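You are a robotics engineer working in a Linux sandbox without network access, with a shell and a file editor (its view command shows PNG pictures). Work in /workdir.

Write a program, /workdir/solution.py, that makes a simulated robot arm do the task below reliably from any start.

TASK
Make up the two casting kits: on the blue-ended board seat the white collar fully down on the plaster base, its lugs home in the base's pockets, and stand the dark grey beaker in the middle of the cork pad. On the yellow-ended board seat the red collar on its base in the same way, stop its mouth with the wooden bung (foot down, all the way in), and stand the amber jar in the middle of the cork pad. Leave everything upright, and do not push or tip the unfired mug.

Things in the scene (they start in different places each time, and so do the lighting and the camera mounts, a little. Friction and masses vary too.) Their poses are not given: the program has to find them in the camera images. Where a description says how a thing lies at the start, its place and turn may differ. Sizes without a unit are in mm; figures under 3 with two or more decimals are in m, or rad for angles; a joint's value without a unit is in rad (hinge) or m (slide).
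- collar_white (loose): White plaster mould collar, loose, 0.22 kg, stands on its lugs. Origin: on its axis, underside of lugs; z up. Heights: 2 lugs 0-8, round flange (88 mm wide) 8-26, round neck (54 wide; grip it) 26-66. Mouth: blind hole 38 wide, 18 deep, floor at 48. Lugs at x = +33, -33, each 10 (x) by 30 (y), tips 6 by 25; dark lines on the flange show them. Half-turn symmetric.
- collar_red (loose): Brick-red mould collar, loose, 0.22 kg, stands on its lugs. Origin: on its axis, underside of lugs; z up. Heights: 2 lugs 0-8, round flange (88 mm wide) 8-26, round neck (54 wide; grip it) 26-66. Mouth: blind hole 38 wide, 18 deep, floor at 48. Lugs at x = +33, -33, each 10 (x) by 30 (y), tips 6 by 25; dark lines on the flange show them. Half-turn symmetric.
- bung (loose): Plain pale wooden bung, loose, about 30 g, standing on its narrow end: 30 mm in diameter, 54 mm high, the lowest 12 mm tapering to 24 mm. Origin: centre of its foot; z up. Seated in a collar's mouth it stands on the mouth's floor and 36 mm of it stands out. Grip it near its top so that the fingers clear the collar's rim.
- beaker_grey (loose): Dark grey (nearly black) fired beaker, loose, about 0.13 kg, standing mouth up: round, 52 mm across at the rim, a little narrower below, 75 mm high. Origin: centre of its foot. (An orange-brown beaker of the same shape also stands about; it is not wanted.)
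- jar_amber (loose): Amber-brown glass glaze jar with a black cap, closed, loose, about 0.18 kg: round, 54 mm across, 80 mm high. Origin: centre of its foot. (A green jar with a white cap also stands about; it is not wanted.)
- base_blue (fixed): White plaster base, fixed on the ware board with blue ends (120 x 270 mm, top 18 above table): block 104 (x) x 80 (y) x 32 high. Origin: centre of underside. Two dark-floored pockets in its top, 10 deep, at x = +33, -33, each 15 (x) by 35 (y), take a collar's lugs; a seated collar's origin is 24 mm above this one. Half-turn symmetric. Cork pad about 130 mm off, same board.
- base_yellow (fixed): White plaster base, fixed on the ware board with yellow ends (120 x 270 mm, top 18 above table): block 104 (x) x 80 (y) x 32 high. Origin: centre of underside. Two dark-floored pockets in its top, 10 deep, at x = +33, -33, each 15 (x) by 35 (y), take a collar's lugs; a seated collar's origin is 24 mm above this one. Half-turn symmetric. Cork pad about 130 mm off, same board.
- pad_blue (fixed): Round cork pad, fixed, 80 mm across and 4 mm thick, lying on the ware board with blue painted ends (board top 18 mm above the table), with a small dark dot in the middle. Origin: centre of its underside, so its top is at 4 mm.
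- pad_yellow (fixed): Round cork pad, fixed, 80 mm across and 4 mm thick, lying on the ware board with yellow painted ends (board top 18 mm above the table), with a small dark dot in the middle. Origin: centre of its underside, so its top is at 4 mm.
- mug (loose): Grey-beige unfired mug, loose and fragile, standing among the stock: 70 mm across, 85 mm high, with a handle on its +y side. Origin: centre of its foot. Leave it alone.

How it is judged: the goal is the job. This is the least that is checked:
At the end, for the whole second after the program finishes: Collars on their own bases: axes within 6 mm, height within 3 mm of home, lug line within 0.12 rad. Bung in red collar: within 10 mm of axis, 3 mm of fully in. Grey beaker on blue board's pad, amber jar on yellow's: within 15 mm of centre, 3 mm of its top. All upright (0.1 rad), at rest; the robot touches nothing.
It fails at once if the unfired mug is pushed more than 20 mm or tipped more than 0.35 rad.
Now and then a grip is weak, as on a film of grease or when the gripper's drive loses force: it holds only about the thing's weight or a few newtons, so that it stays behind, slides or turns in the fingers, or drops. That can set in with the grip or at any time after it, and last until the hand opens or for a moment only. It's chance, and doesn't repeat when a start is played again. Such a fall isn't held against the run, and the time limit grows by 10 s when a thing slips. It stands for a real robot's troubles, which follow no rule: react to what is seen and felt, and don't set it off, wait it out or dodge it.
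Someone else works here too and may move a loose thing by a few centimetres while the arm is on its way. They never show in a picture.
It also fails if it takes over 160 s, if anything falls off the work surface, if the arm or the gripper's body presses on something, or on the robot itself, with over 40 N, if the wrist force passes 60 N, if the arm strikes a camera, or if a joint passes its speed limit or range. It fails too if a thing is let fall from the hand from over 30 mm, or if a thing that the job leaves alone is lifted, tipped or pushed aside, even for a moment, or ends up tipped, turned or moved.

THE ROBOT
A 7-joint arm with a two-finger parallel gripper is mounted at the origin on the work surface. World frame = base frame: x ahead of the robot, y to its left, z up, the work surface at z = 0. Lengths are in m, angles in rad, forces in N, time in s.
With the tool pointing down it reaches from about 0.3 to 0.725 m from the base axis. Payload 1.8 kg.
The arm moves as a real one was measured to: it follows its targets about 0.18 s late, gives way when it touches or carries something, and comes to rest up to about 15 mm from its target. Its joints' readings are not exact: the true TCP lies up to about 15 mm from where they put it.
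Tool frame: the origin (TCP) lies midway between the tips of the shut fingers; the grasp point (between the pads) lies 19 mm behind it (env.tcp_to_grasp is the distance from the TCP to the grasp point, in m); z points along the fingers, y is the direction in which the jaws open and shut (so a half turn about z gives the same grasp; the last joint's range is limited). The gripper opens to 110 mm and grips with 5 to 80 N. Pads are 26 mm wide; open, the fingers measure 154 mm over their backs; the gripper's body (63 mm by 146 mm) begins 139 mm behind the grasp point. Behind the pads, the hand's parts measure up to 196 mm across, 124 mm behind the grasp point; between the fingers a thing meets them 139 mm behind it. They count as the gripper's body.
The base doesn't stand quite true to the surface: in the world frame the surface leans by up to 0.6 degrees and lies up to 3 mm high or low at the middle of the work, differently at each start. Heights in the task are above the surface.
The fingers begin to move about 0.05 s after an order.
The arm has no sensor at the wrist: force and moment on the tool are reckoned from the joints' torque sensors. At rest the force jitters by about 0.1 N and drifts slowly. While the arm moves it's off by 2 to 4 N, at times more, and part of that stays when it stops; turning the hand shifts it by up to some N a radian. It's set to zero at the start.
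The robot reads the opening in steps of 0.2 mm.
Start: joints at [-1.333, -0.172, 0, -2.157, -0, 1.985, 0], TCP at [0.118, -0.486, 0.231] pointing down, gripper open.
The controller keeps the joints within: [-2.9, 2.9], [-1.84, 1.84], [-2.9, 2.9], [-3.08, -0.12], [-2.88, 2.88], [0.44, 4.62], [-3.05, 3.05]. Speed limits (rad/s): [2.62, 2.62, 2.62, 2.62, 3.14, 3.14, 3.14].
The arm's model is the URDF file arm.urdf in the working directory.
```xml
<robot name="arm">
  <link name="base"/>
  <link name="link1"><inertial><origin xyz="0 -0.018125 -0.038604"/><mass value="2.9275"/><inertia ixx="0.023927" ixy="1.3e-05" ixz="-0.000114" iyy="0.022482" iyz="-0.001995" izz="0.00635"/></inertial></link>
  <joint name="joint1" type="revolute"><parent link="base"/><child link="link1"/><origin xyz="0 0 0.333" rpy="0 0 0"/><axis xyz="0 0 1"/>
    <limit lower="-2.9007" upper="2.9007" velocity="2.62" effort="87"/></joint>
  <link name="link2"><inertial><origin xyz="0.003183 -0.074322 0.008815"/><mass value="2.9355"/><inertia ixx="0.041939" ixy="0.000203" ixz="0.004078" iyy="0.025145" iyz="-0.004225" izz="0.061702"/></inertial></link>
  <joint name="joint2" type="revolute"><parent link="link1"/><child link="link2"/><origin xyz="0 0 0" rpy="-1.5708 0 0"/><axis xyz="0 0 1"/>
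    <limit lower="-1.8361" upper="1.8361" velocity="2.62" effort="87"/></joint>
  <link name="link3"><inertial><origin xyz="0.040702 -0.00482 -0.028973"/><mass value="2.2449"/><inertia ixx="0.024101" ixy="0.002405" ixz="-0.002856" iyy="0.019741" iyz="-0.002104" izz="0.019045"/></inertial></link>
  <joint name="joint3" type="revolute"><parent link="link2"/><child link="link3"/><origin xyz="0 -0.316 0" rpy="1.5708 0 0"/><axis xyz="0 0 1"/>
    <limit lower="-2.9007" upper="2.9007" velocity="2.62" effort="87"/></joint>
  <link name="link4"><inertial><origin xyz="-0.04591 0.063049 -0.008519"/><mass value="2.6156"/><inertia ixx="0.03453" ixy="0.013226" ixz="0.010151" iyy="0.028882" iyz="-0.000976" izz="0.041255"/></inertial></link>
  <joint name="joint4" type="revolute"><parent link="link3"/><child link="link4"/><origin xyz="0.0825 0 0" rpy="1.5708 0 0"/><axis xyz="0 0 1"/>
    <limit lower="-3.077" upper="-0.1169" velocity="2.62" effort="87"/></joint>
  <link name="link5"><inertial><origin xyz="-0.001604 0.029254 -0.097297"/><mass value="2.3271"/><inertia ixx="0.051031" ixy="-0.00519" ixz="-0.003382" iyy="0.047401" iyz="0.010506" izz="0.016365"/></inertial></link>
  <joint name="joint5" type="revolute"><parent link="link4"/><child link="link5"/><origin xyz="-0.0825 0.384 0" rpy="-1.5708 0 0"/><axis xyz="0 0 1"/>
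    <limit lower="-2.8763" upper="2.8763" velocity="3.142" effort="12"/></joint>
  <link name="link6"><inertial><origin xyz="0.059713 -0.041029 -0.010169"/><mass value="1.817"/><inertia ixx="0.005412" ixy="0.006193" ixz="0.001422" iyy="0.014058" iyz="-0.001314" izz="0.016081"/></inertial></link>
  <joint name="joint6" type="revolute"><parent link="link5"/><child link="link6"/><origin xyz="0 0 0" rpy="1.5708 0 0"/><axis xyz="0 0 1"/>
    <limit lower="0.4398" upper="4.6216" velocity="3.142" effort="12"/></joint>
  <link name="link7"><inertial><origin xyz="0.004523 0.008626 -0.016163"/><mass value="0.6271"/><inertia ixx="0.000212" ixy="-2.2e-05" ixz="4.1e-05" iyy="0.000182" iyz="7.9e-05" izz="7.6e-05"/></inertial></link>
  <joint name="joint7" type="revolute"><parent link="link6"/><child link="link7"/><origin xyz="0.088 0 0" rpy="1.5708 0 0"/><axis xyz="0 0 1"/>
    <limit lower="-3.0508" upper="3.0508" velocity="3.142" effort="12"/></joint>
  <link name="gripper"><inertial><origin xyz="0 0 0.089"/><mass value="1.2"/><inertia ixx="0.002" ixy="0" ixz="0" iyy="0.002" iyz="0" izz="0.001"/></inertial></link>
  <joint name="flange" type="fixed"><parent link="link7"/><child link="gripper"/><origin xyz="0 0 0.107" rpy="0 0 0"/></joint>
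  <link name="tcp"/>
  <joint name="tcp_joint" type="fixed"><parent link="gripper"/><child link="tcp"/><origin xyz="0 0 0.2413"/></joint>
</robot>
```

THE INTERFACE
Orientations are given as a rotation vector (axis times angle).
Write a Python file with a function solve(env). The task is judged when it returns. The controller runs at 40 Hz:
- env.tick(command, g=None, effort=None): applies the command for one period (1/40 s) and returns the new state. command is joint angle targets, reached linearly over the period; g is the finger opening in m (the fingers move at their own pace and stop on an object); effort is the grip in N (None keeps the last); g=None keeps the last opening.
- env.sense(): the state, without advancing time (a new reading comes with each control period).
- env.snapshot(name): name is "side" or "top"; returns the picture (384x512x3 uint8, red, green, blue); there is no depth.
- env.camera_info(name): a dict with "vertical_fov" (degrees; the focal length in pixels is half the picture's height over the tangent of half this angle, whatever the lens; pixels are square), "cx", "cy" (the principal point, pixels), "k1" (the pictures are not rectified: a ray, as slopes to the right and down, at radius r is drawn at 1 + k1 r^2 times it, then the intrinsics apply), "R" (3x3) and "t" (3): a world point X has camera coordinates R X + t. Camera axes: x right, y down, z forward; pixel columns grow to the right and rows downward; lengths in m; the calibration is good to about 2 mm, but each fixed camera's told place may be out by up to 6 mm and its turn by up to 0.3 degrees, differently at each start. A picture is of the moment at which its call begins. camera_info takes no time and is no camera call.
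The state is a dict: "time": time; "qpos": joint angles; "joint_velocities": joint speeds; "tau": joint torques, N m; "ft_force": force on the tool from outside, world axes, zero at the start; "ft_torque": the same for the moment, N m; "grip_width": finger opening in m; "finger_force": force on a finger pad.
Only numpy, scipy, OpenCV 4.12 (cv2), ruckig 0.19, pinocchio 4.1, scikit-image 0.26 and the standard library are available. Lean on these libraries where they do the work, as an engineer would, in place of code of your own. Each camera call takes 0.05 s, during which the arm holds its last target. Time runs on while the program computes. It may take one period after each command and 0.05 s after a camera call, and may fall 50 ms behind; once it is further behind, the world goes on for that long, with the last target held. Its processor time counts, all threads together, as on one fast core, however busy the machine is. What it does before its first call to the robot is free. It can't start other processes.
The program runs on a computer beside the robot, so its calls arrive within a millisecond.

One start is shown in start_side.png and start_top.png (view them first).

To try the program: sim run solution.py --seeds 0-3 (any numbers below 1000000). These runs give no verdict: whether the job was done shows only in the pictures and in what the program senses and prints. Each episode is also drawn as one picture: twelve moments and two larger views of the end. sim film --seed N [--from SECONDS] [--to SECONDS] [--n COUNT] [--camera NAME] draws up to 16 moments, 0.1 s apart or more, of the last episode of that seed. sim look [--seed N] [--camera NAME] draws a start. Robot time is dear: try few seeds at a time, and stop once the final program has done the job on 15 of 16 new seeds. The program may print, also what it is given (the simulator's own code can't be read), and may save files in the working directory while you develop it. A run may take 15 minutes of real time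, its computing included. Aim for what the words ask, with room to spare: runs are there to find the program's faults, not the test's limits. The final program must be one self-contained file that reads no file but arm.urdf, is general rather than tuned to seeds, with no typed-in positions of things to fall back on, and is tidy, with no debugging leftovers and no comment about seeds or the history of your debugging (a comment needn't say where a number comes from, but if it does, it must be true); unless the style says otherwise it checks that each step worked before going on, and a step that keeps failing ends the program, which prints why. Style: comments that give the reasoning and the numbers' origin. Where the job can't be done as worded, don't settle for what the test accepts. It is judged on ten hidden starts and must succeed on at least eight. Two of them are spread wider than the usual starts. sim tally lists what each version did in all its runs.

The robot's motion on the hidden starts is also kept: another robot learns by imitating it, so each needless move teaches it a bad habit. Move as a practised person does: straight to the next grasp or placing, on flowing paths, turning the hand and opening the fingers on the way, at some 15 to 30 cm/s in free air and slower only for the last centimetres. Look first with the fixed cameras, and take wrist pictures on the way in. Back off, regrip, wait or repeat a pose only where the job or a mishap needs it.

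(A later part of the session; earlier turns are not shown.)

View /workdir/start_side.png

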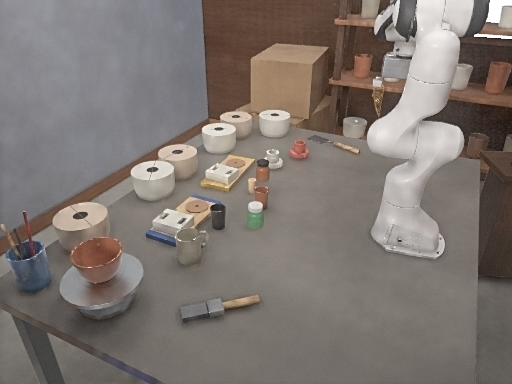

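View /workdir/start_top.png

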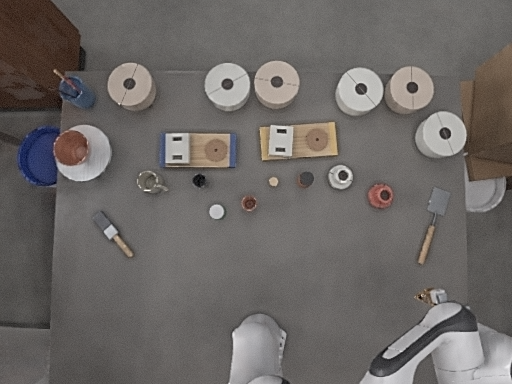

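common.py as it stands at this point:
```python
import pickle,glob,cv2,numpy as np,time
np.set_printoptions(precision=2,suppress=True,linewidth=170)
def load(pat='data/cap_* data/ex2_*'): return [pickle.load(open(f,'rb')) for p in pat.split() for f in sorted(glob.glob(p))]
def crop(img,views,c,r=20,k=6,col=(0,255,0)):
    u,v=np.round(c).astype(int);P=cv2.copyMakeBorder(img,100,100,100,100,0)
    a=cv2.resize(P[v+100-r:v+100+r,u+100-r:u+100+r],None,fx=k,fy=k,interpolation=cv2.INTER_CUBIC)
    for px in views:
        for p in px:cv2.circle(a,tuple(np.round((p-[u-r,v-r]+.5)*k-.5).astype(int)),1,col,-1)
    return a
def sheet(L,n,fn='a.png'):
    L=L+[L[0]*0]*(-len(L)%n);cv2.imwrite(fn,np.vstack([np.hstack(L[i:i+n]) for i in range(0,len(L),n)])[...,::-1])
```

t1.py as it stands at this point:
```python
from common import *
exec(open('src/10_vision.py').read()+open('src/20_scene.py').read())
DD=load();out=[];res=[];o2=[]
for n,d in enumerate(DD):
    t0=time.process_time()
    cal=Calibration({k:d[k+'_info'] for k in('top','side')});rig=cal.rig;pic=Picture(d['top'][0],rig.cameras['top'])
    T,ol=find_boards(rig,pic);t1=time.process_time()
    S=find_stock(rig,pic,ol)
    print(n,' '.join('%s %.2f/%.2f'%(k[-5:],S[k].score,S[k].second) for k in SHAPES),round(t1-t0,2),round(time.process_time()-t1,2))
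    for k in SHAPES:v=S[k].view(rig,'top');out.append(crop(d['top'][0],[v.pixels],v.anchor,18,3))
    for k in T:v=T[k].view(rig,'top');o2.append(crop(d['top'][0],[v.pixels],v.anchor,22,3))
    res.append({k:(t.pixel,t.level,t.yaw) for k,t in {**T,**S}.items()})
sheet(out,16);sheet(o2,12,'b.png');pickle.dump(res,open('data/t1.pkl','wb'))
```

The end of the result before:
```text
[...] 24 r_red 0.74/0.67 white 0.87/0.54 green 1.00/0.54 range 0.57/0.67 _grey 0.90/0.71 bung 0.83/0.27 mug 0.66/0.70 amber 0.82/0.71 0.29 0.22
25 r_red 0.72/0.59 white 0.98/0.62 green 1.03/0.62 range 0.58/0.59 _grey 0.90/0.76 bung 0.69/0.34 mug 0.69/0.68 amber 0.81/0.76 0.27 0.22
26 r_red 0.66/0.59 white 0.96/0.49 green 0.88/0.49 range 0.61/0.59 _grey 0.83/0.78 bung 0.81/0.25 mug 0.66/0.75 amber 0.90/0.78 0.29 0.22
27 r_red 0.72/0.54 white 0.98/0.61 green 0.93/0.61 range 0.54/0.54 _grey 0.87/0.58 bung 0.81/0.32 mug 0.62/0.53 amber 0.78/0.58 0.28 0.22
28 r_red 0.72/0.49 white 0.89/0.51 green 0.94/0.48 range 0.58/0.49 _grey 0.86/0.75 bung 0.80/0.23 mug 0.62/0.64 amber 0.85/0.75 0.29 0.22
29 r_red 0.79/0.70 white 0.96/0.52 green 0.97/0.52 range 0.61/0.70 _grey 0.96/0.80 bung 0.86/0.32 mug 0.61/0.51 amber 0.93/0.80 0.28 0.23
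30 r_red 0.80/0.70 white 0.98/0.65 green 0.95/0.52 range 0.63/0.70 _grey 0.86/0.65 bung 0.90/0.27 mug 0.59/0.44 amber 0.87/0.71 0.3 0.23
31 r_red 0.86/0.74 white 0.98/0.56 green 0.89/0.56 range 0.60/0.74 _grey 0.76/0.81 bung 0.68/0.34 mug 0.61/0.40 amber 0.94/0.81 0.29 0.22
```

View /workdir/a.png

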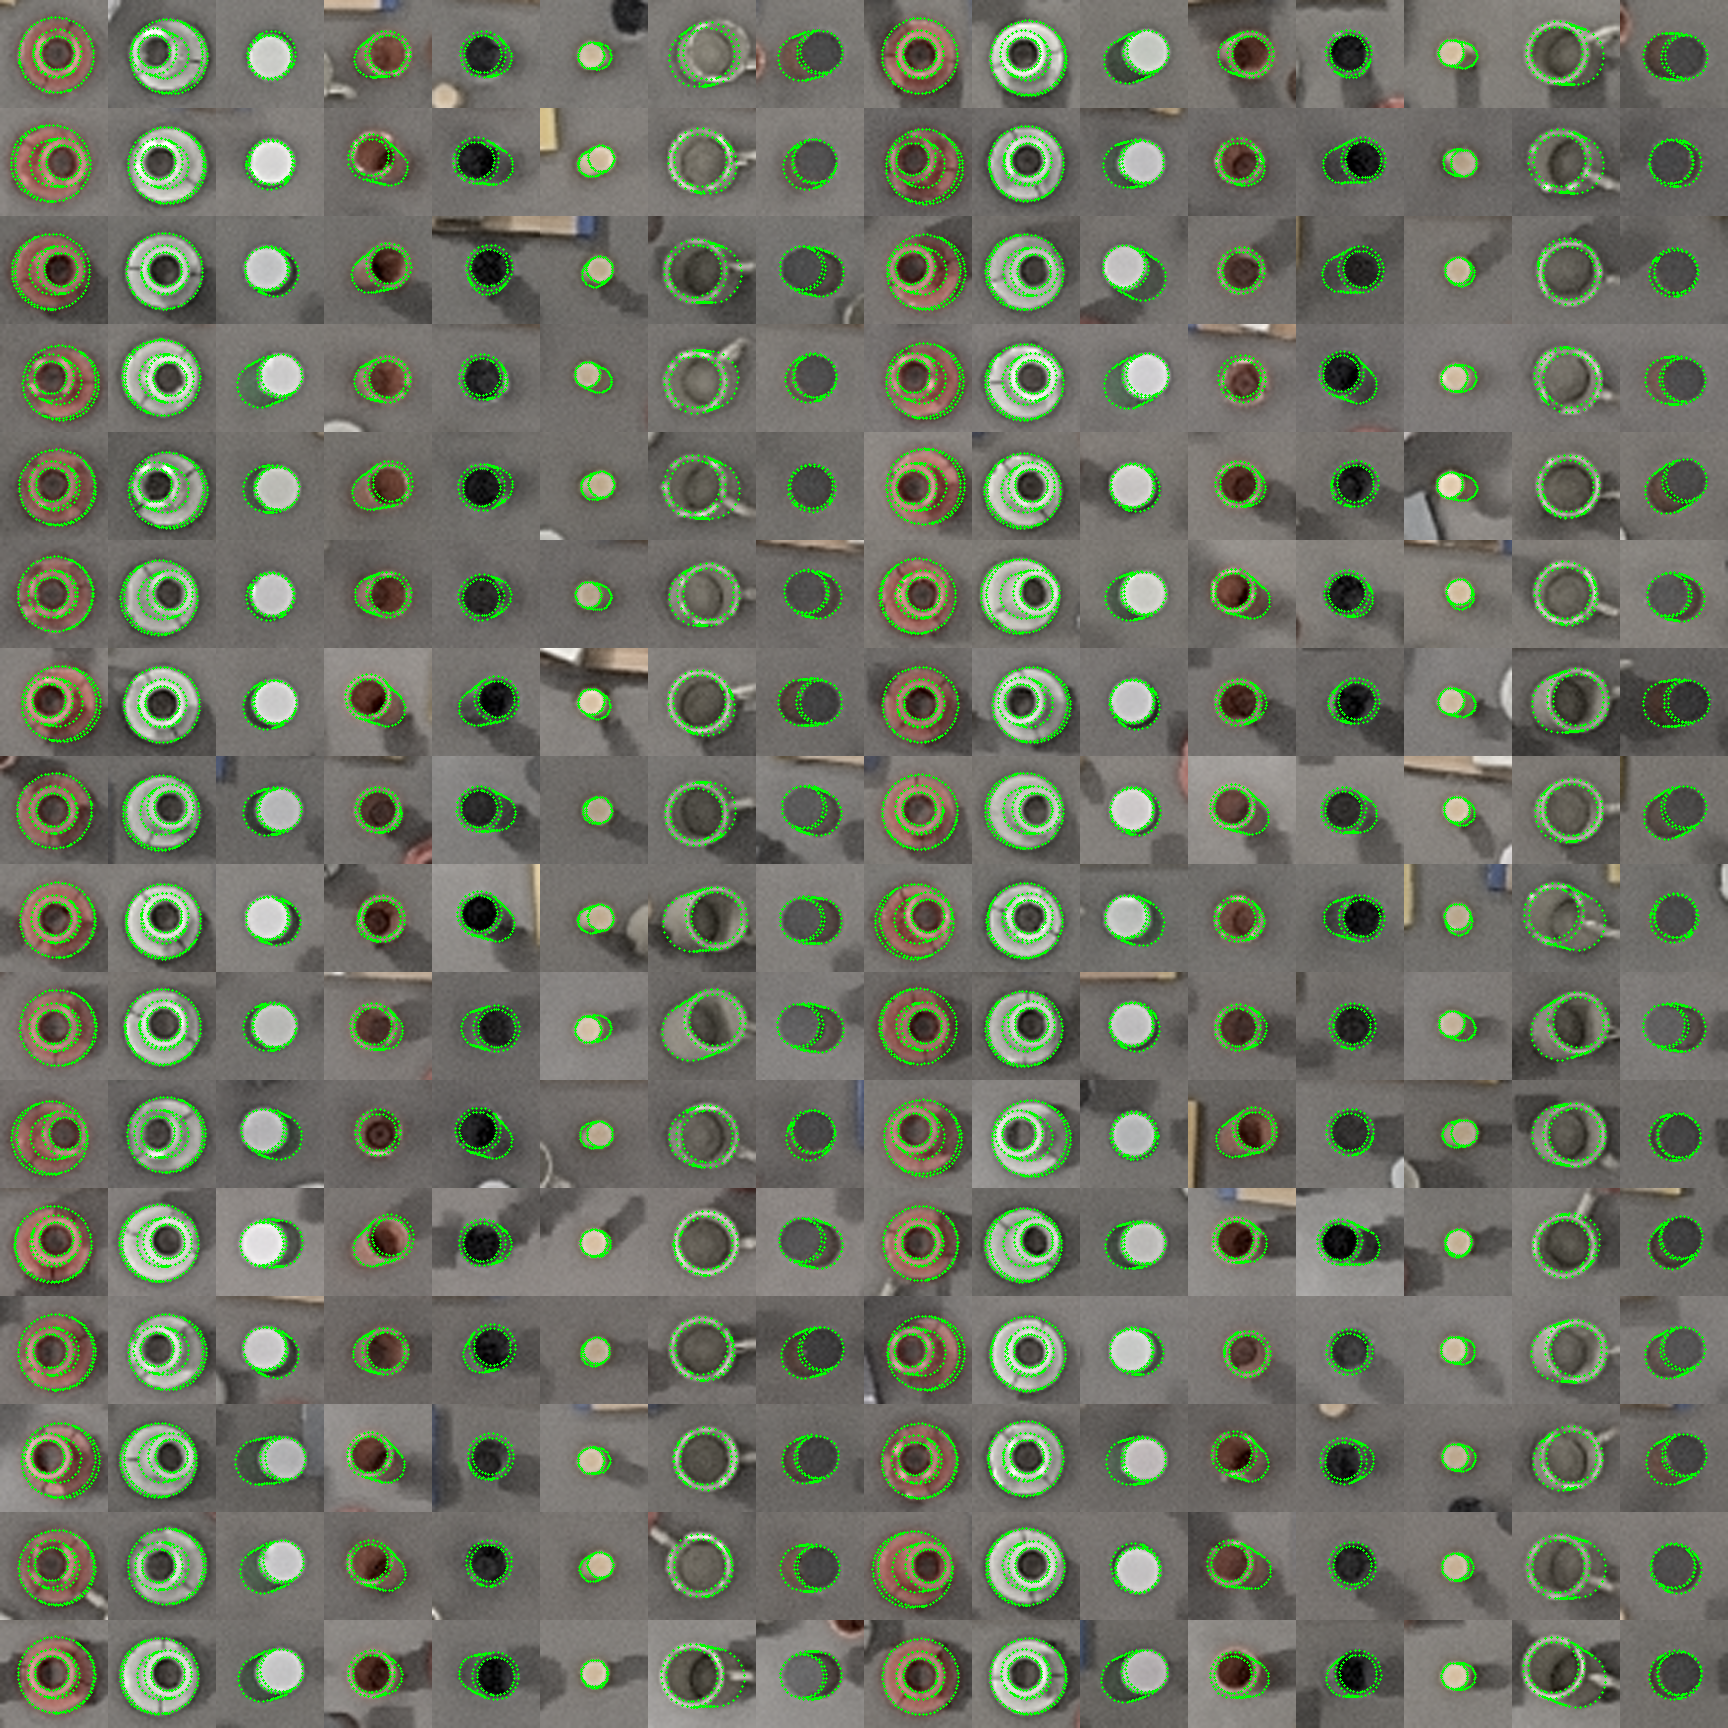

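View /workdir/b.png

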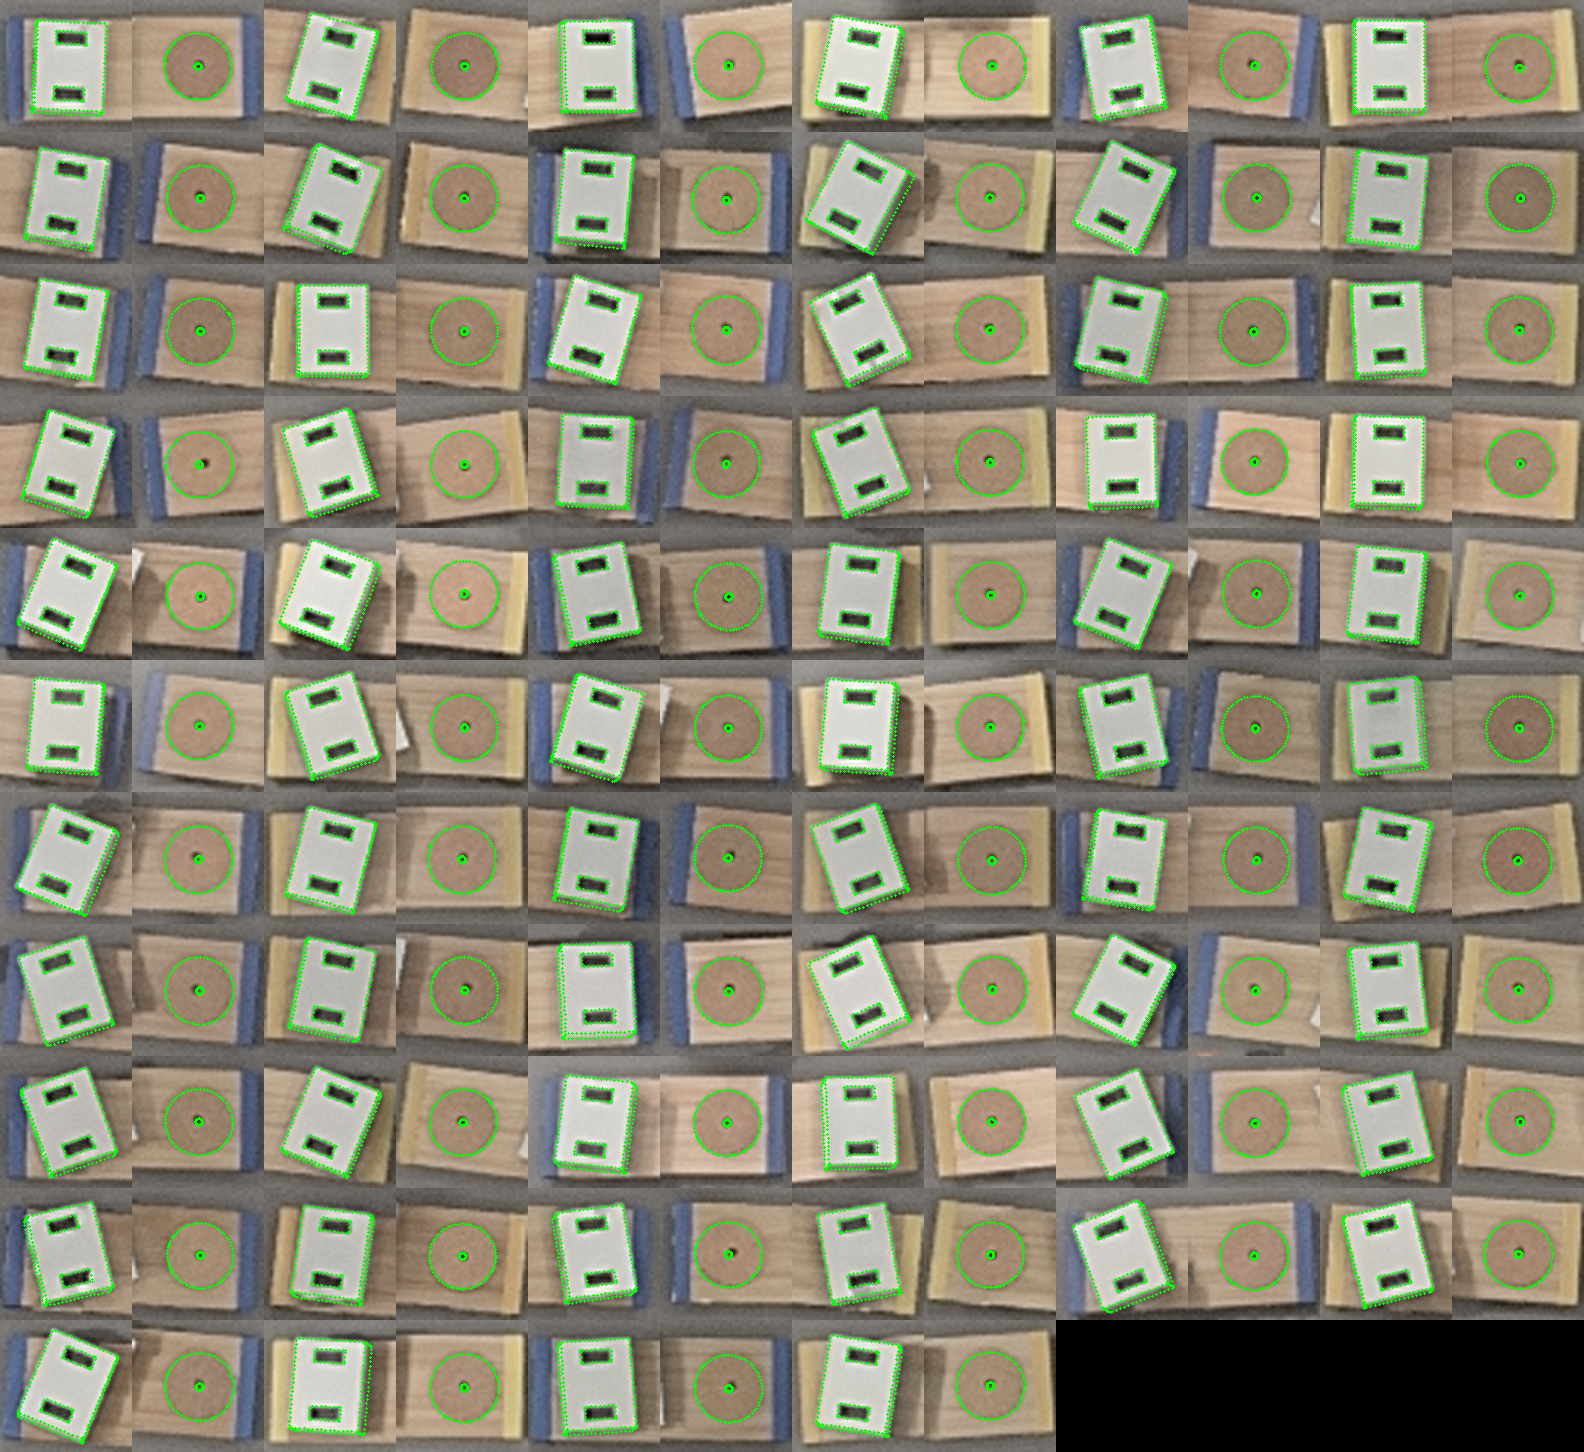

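```bash
cd /workdir; cat > t2.py <<'E'
from common import *
exec(open('src/10_vision.py').read()+open('src/20_scene.py').read())
import collections
DD=load();R=pickle.load(open('data/t1.pkl','rb'));col=collections.defaultdict(list);out=[];E=collections.defaultdict(list);MG=collections.defaultdict(list)
for n,(d,r) in enumerate(zip(DD,R)):
    cal=Calibration({k:d[k+'_info'] for k in('top','side')});rig=cal.rig
    pics={k:Picture(d[k][0],rig.cameras[k]) for k in('top','side')}
    T={k:Thing(SHAPES.get(k,BASE if 'base' in k else PAD),'top',*v) for k,v in r.items()}
    pic=pics['side'];eye=rig.cameras['side'].eye;dist={k:norm((t.pose(rig).translation-eye)[:2]) for k,t in T.items()}
    def scr(k):pic.screen([o for j,t in T.items() if dist[j]<dist[k] and 'pad' not in j for o in t.outlines(cal.rig,'side')])
    M={}
    for k,t in T.items():
        scr(k);v=t.view(cal.rig,'side');s,vis,sf=pic.search(v,(6,5));i=s.argmax();st,cov=pic.fit(v,sf[i]);M[k]=(v.anchor+st,cov,s[i],vis[i])
        if s[i]>.3 and vis[i]>.5:ok=cal.update(lambda g:g.cameras['side'].project(t.pose(g).act(t.shape.centre)),v.anchor+st,cov+.25**2*np.eye(2))
    rig=cal.rig
    for k,t in T.items():
        v=t.view(rig,'side');scr(k)
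        if M[k][2]>.3 and M[k][3]>.5:E[k].append(np.r_[M[k][0]-v.anchor,np.sqrt(np.diag(M[k][1]))])
        if k in SHAPES:
            s,vis,sf=pic.search(v,(18,10));near=np.abs(sf).max(1)<=1;MG[k].append((s[near].max(),s[np.abs(sf).max(1)>3].max(),vis[near].mean()))
        if n<12:out.append(crop(d['side'][0],[v.pixels],v.anchor,20,4))
        for c in pics:
            v=t.view(rig,c);tn=sample(pics[c].tones,v.face_pixels[None])[0];cl=sample(pics[c].clear,v.face_pixels[None])[0]>.9
            for p,cn in enumerate(v.colours):col[(cn,c,k)]+=list(tn[(v.face_parts==p)&cl])
for k in sorted(col,key=str):
    a=np.array(col[k])
    if len(a):print(k,len(a),np.median(a,0),(np.percentile(a,84,0)-np.percentile(a,16,0))/2)
for k in E:a=np.array(E[k]);print(k,len(a),a.mean(0),a[:,:2].std(0),np.abs(a[:,:2]).max(0))
for k in MG:a=np.array(MG[k]);print(k,np.median(a,0),a[np.argsort(a[:,0]-a[:,1])[:4]].round(2).tolist())
sheet(out,12)
E
export OMP_NUM_THREADS=1 OPENBLAS_NUM_THREADS=1; python3 t2.py
```

View /workdir/a.png

```text
('amber', 'side', 'jar_amber') 976 [-0.32  0.16 -0.08] [0.19 0.08 0.05]
('amber', 'top', 'jar_amber') 818 [-0.35  0.07 -0.03] [0.16 0.05 0.03]
('black', 'side', 'beaker_grey') 1824 [-0.6  -0.    0.02] [0.27 0.02 0.03]
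('black', 'top', 'beaker_grey') 1167 [-0.62 -0.    0.02] [0.4  0.01 0.02]
('cap', 'side', 'jar_amber') 594 [-0.46  0.   -0.  ] [0.19 0.04 0.03]
('cap', 'top', 'jar_amber') 690 [-0.38 -0.01  0.02] [0.12 0.03 0.01]
('clay', 'side', 'mug') 1467 [ 0.09 -0.   -0.04] [0.21 0.01 0.01]
('clay', 'top', 'mug') 857 [ 0.12 -0.   -0.03] [0.21 0.01 0.01]
('cork', 'side', 'pad_blue') 2073 [ 0.19  0.12 -0.13] [0.07 0.02 0.03]
('cork', 'side', 'pad_yellow') 2109 [ 0.18  0.13 -0.15] [0.07 0.02 0.03]
('cork', 'top', 'pad_blue') 2249 [ 0.13  0.13 -0.13] [0.07 0.01 0.02]
('cork', 'top', 'pad_yellow') 2254 [ 0.14  0.13 -0.13] [0.08 0.01 0.01]
('green', 'side', 'jar_green') 1011 [-0.27 -0.16 -0.11] [0.18 0.09 0.06]
('green', 'top', 'jar_green') 724 [-0.24 -0.07 -0.05] [0.25 0.05 0.05]
('hole', 'side', 'base_blue') 146 [ 0.21 -0.03 -0.  ] [0.2  0.01 0.02]
('hole', 'side', 'base_yellow') 144 [ 0.21 -0.03 -0.  ] [0.19 0.01 0.02]
('hole', 'side', 'collar_red') 214 [-0.17  0.42 -0.06] [0.24 0.1  0.03]
('hole', 'side', 'collar_white') 212 [ 0.32 -0.03  0.01] [0.16 0.01 0.01]
('hole', 'side', 'pad_blue') 32 [-0.07  0.17 -0.19] [0.11 0.03 0.05]
('hole', 'side', 'pad_yellow') 31 [-0.09  0.18 -0.19] [0.1  0.04 0.05]
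('hole', 'top', 'base_blue') 205 [-0.13 -0.01 -0.02] [0.34 0.01 0.02]
('hole', 'top', 'base_yellow') 203 [-0.1  -0.01 -0.02] [0.35 0.01 0.02]
('hole', 'top', 'collar_red') 260 [-0.42  0.29 -0.04] [0.22 0.11 0.02]
('hole', 'top', 'collar_white') 251 [-0.35  0.01 -0.02] [0.39 0.02 0.02]
('hole', 'top', 'pad_blue') 15 [-0.16  0.17 -0.17] [0.2  0.04 0.05]
('hole', 'top', 'pad_yellow') 16 [-0.19  0.18 -0.18] [0.12 0.03 0.03]
('orange', 'side', 'beaker_orange') 1881 [-0.13  0.25 -0.11] [0.2  0.08 0.04]
('orange', 'top', 'beaker_orange') 1206 [-0.28  0.2  -0.06] [0.3  0.1  0.04]
('red', 'side', 'collar_red') 1370 [-0.05  0.35 -0.04] [0.2  0.11 0.02]
('red', 'top', 'collar_red') 1085 [-0.05  0.28 -0.03] [0.21 0.08 0.01]
('white', 'side', 'base_blue') 1987 [ 0.44 -0.03  0.01] [0.17 0.02 0.02]
('white', 'side', 'base_yellow') 2012 [ 0.45 -0.02  0.  ] [0.17 0.03 0.03]
('white', 'side', 'collar_white') 1295 [ 0.33 -0.03  0.01] [0.18 0.01 0.01]
('white', 'side', 'jar_green') 591 [ 0.45 -0.04  0.03] [0.16 0.01 0.02]
('white', 'top', 'base_blue') 1719 [ 0.47 -0.02  0.  ] [0.12 0.02 0.02]
('white', 'top', 'base_yellow') 1753 [ 0.48 -0.02  0.  ] [0.16 0.02 0.02]
('white', 'top', 'collar_white') 1170 [ 0.33 -0.02  0.  ] [0.2  0.01 0.01]
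('white', 'top', 'jar_green') 682 [ 0.47 -0.03  0.03] [0.07 0.01 0.01]
('wood', 'side', 'bung') 2160 [ 0.14  0.06 -0.1 ] [0.27 0.02 0.03]
('wood', 'top', 'bung') 1160 [ 0.19  0.05 -0.08] [0.3  0.01 0.02]
(None, 'side', 'mug') 433 [ 0.06  0.   -0.06] [0.21 0.01 0.02]
(None, 'top', 'mug') 693 [-0.24  0.01 -0.06] [0.18 0.01 0.01]
base_blue 32 [ 0.09 -0.08  0.13  0.09] [0.16 0.16] [0.41 0.46]
pad_blue 31 [-0.28  0.38  0.3   0.17] [1.27 0.47] [5.84 1.31]
base_yellow 32 [ 0.16 -0.09  0.13  0.09] [0.15 0.15] [0.47 0.46]
pad_yellow 32 [0.41 0.09 0.28 0.17] [2.12 0.6 ] [7.04 1.42]
jar_green 32 [-0.    0.09  0.13  0.12] [0.11 0.12] [0.29 0.47]
jar_amber 32 [-0.07 -0.01  0.13  0.13] [0.2  0.16] [0.48 0.36]
collar_white 32 [ 0.01 -0.06  0.13  0.11] [0.19 0.15] [0.43 0.4 ]
beaker_grey 32 [ 0.15 -0.22  0.14  0.14] [0.4  0.66] [1.45 3.68]
bung 30 [-0.08 -0.06  0.17  0.2 ] [0.14 0.13] [0.36 0.35]
collar_red 32 [0.03 0.11 0.14 0.11] [0.19 0.19] [0.69 0.58]
beaker_orange 32 [ 0.12 -0.17  0.15  0.14] [1.02 0.96] [5.43 5.36]
mug 32 [-0.01 -0.18  0.14  0.13] [0.28 0.26] [1.02 1.1 ]
jar_green [0.87 0.49 1.  ] [[0.7699999809265137, 0.550000011920929, 0.8999999761581421], [0.6899999976158142, 0.4699999988079071, 0.8399999737739563], [0.6899999976158142, 0.44999998807907104, 0.7900000214576721], [0.6600000262260437, 0.4000000059604645, 0.8299999833106995]]
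jar_amber [0.8  0.51 1.  ] [[0.7400000095367432, 0.5899999737739563, 0.9200000166893005], [0.7099999785423279, 0.5400000214576721, 0.8399999737739563], [0.47999998927116394, 0.2800000011920929, 0.800000011920929], [0.7599999904632568, 0.5600000023841858, 0.8999999761581421]]
collar_white [0.76 0.44 1.  ] [[0.5099999904632568, 0.4000000059604645, 0.7300000190734863], [0.5600000023841858, 0.41999998688697815, 0.6700000166893005], [0.41999998688697815, 0.25999999046325684, 0.6399999856948853], [0.5600000023841858, 0.3400000035762787, 0.7400000095367432]]
beaker_grey [0.9  0.55 1.  ] [[0.49000000953674316, 0.5099999904632568, 0.7900000214576721], [0.6200000047683716, 0.5799999833106995, 0.7699999809265137], [0.6100000143051147, 0.47999998927116394, 0.7699999809265137], [0.6299999952316284, 0.47999998927116394, 0.8199999928474426]]
bung [0.57 0.31 1.  ] [[0.10000000149011612, 0.30000001192092896, 0.10000000149011612], [0.23999999463558197, 0.28999999165534973, 0.3799999952316284], [0.49000000953674316, 0.46000000834465027, 1.0], [0.44999998807907104, 0.38999998569488525, 0.7799999713897705]]
collar_red [0.69 0.47 1.  ] [[0.6000000238418579, 0.44999998807907104, 0.8799999952316284], [0.5, 0.3499999940395355, 0.7900000214576721], [0.36000001430511475, 0.20000000298023224, 0.6899999976158142], [0.7200000286102295, 0.550000011920929, 1.0]]
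beaker_orange [0.67 0.41 1.  ] [[0.28999999165534973, 0.47999998927116394, 0.6299999952316284], [0.5299999713897705, 0.4099999964237213, 0.7699999809265137], [0.6800000071525574, 0.550000011920929, 1.0], [0.7300000190734863, 0.6000000238418579, 1.0]]
mug [0.64 0.45 1.  ] [[0.46000000834465027, 0.4099999964237213, 0.8100000023841858], [0.5600000023841858, 0.49000000953674316, 0.8999999761581421], [0.5299999713897705, 0.4300000071525574, 0.9200000166893005], [0.5299999713897705, 0.4300000071525574, 0.8600000143051147]]
```

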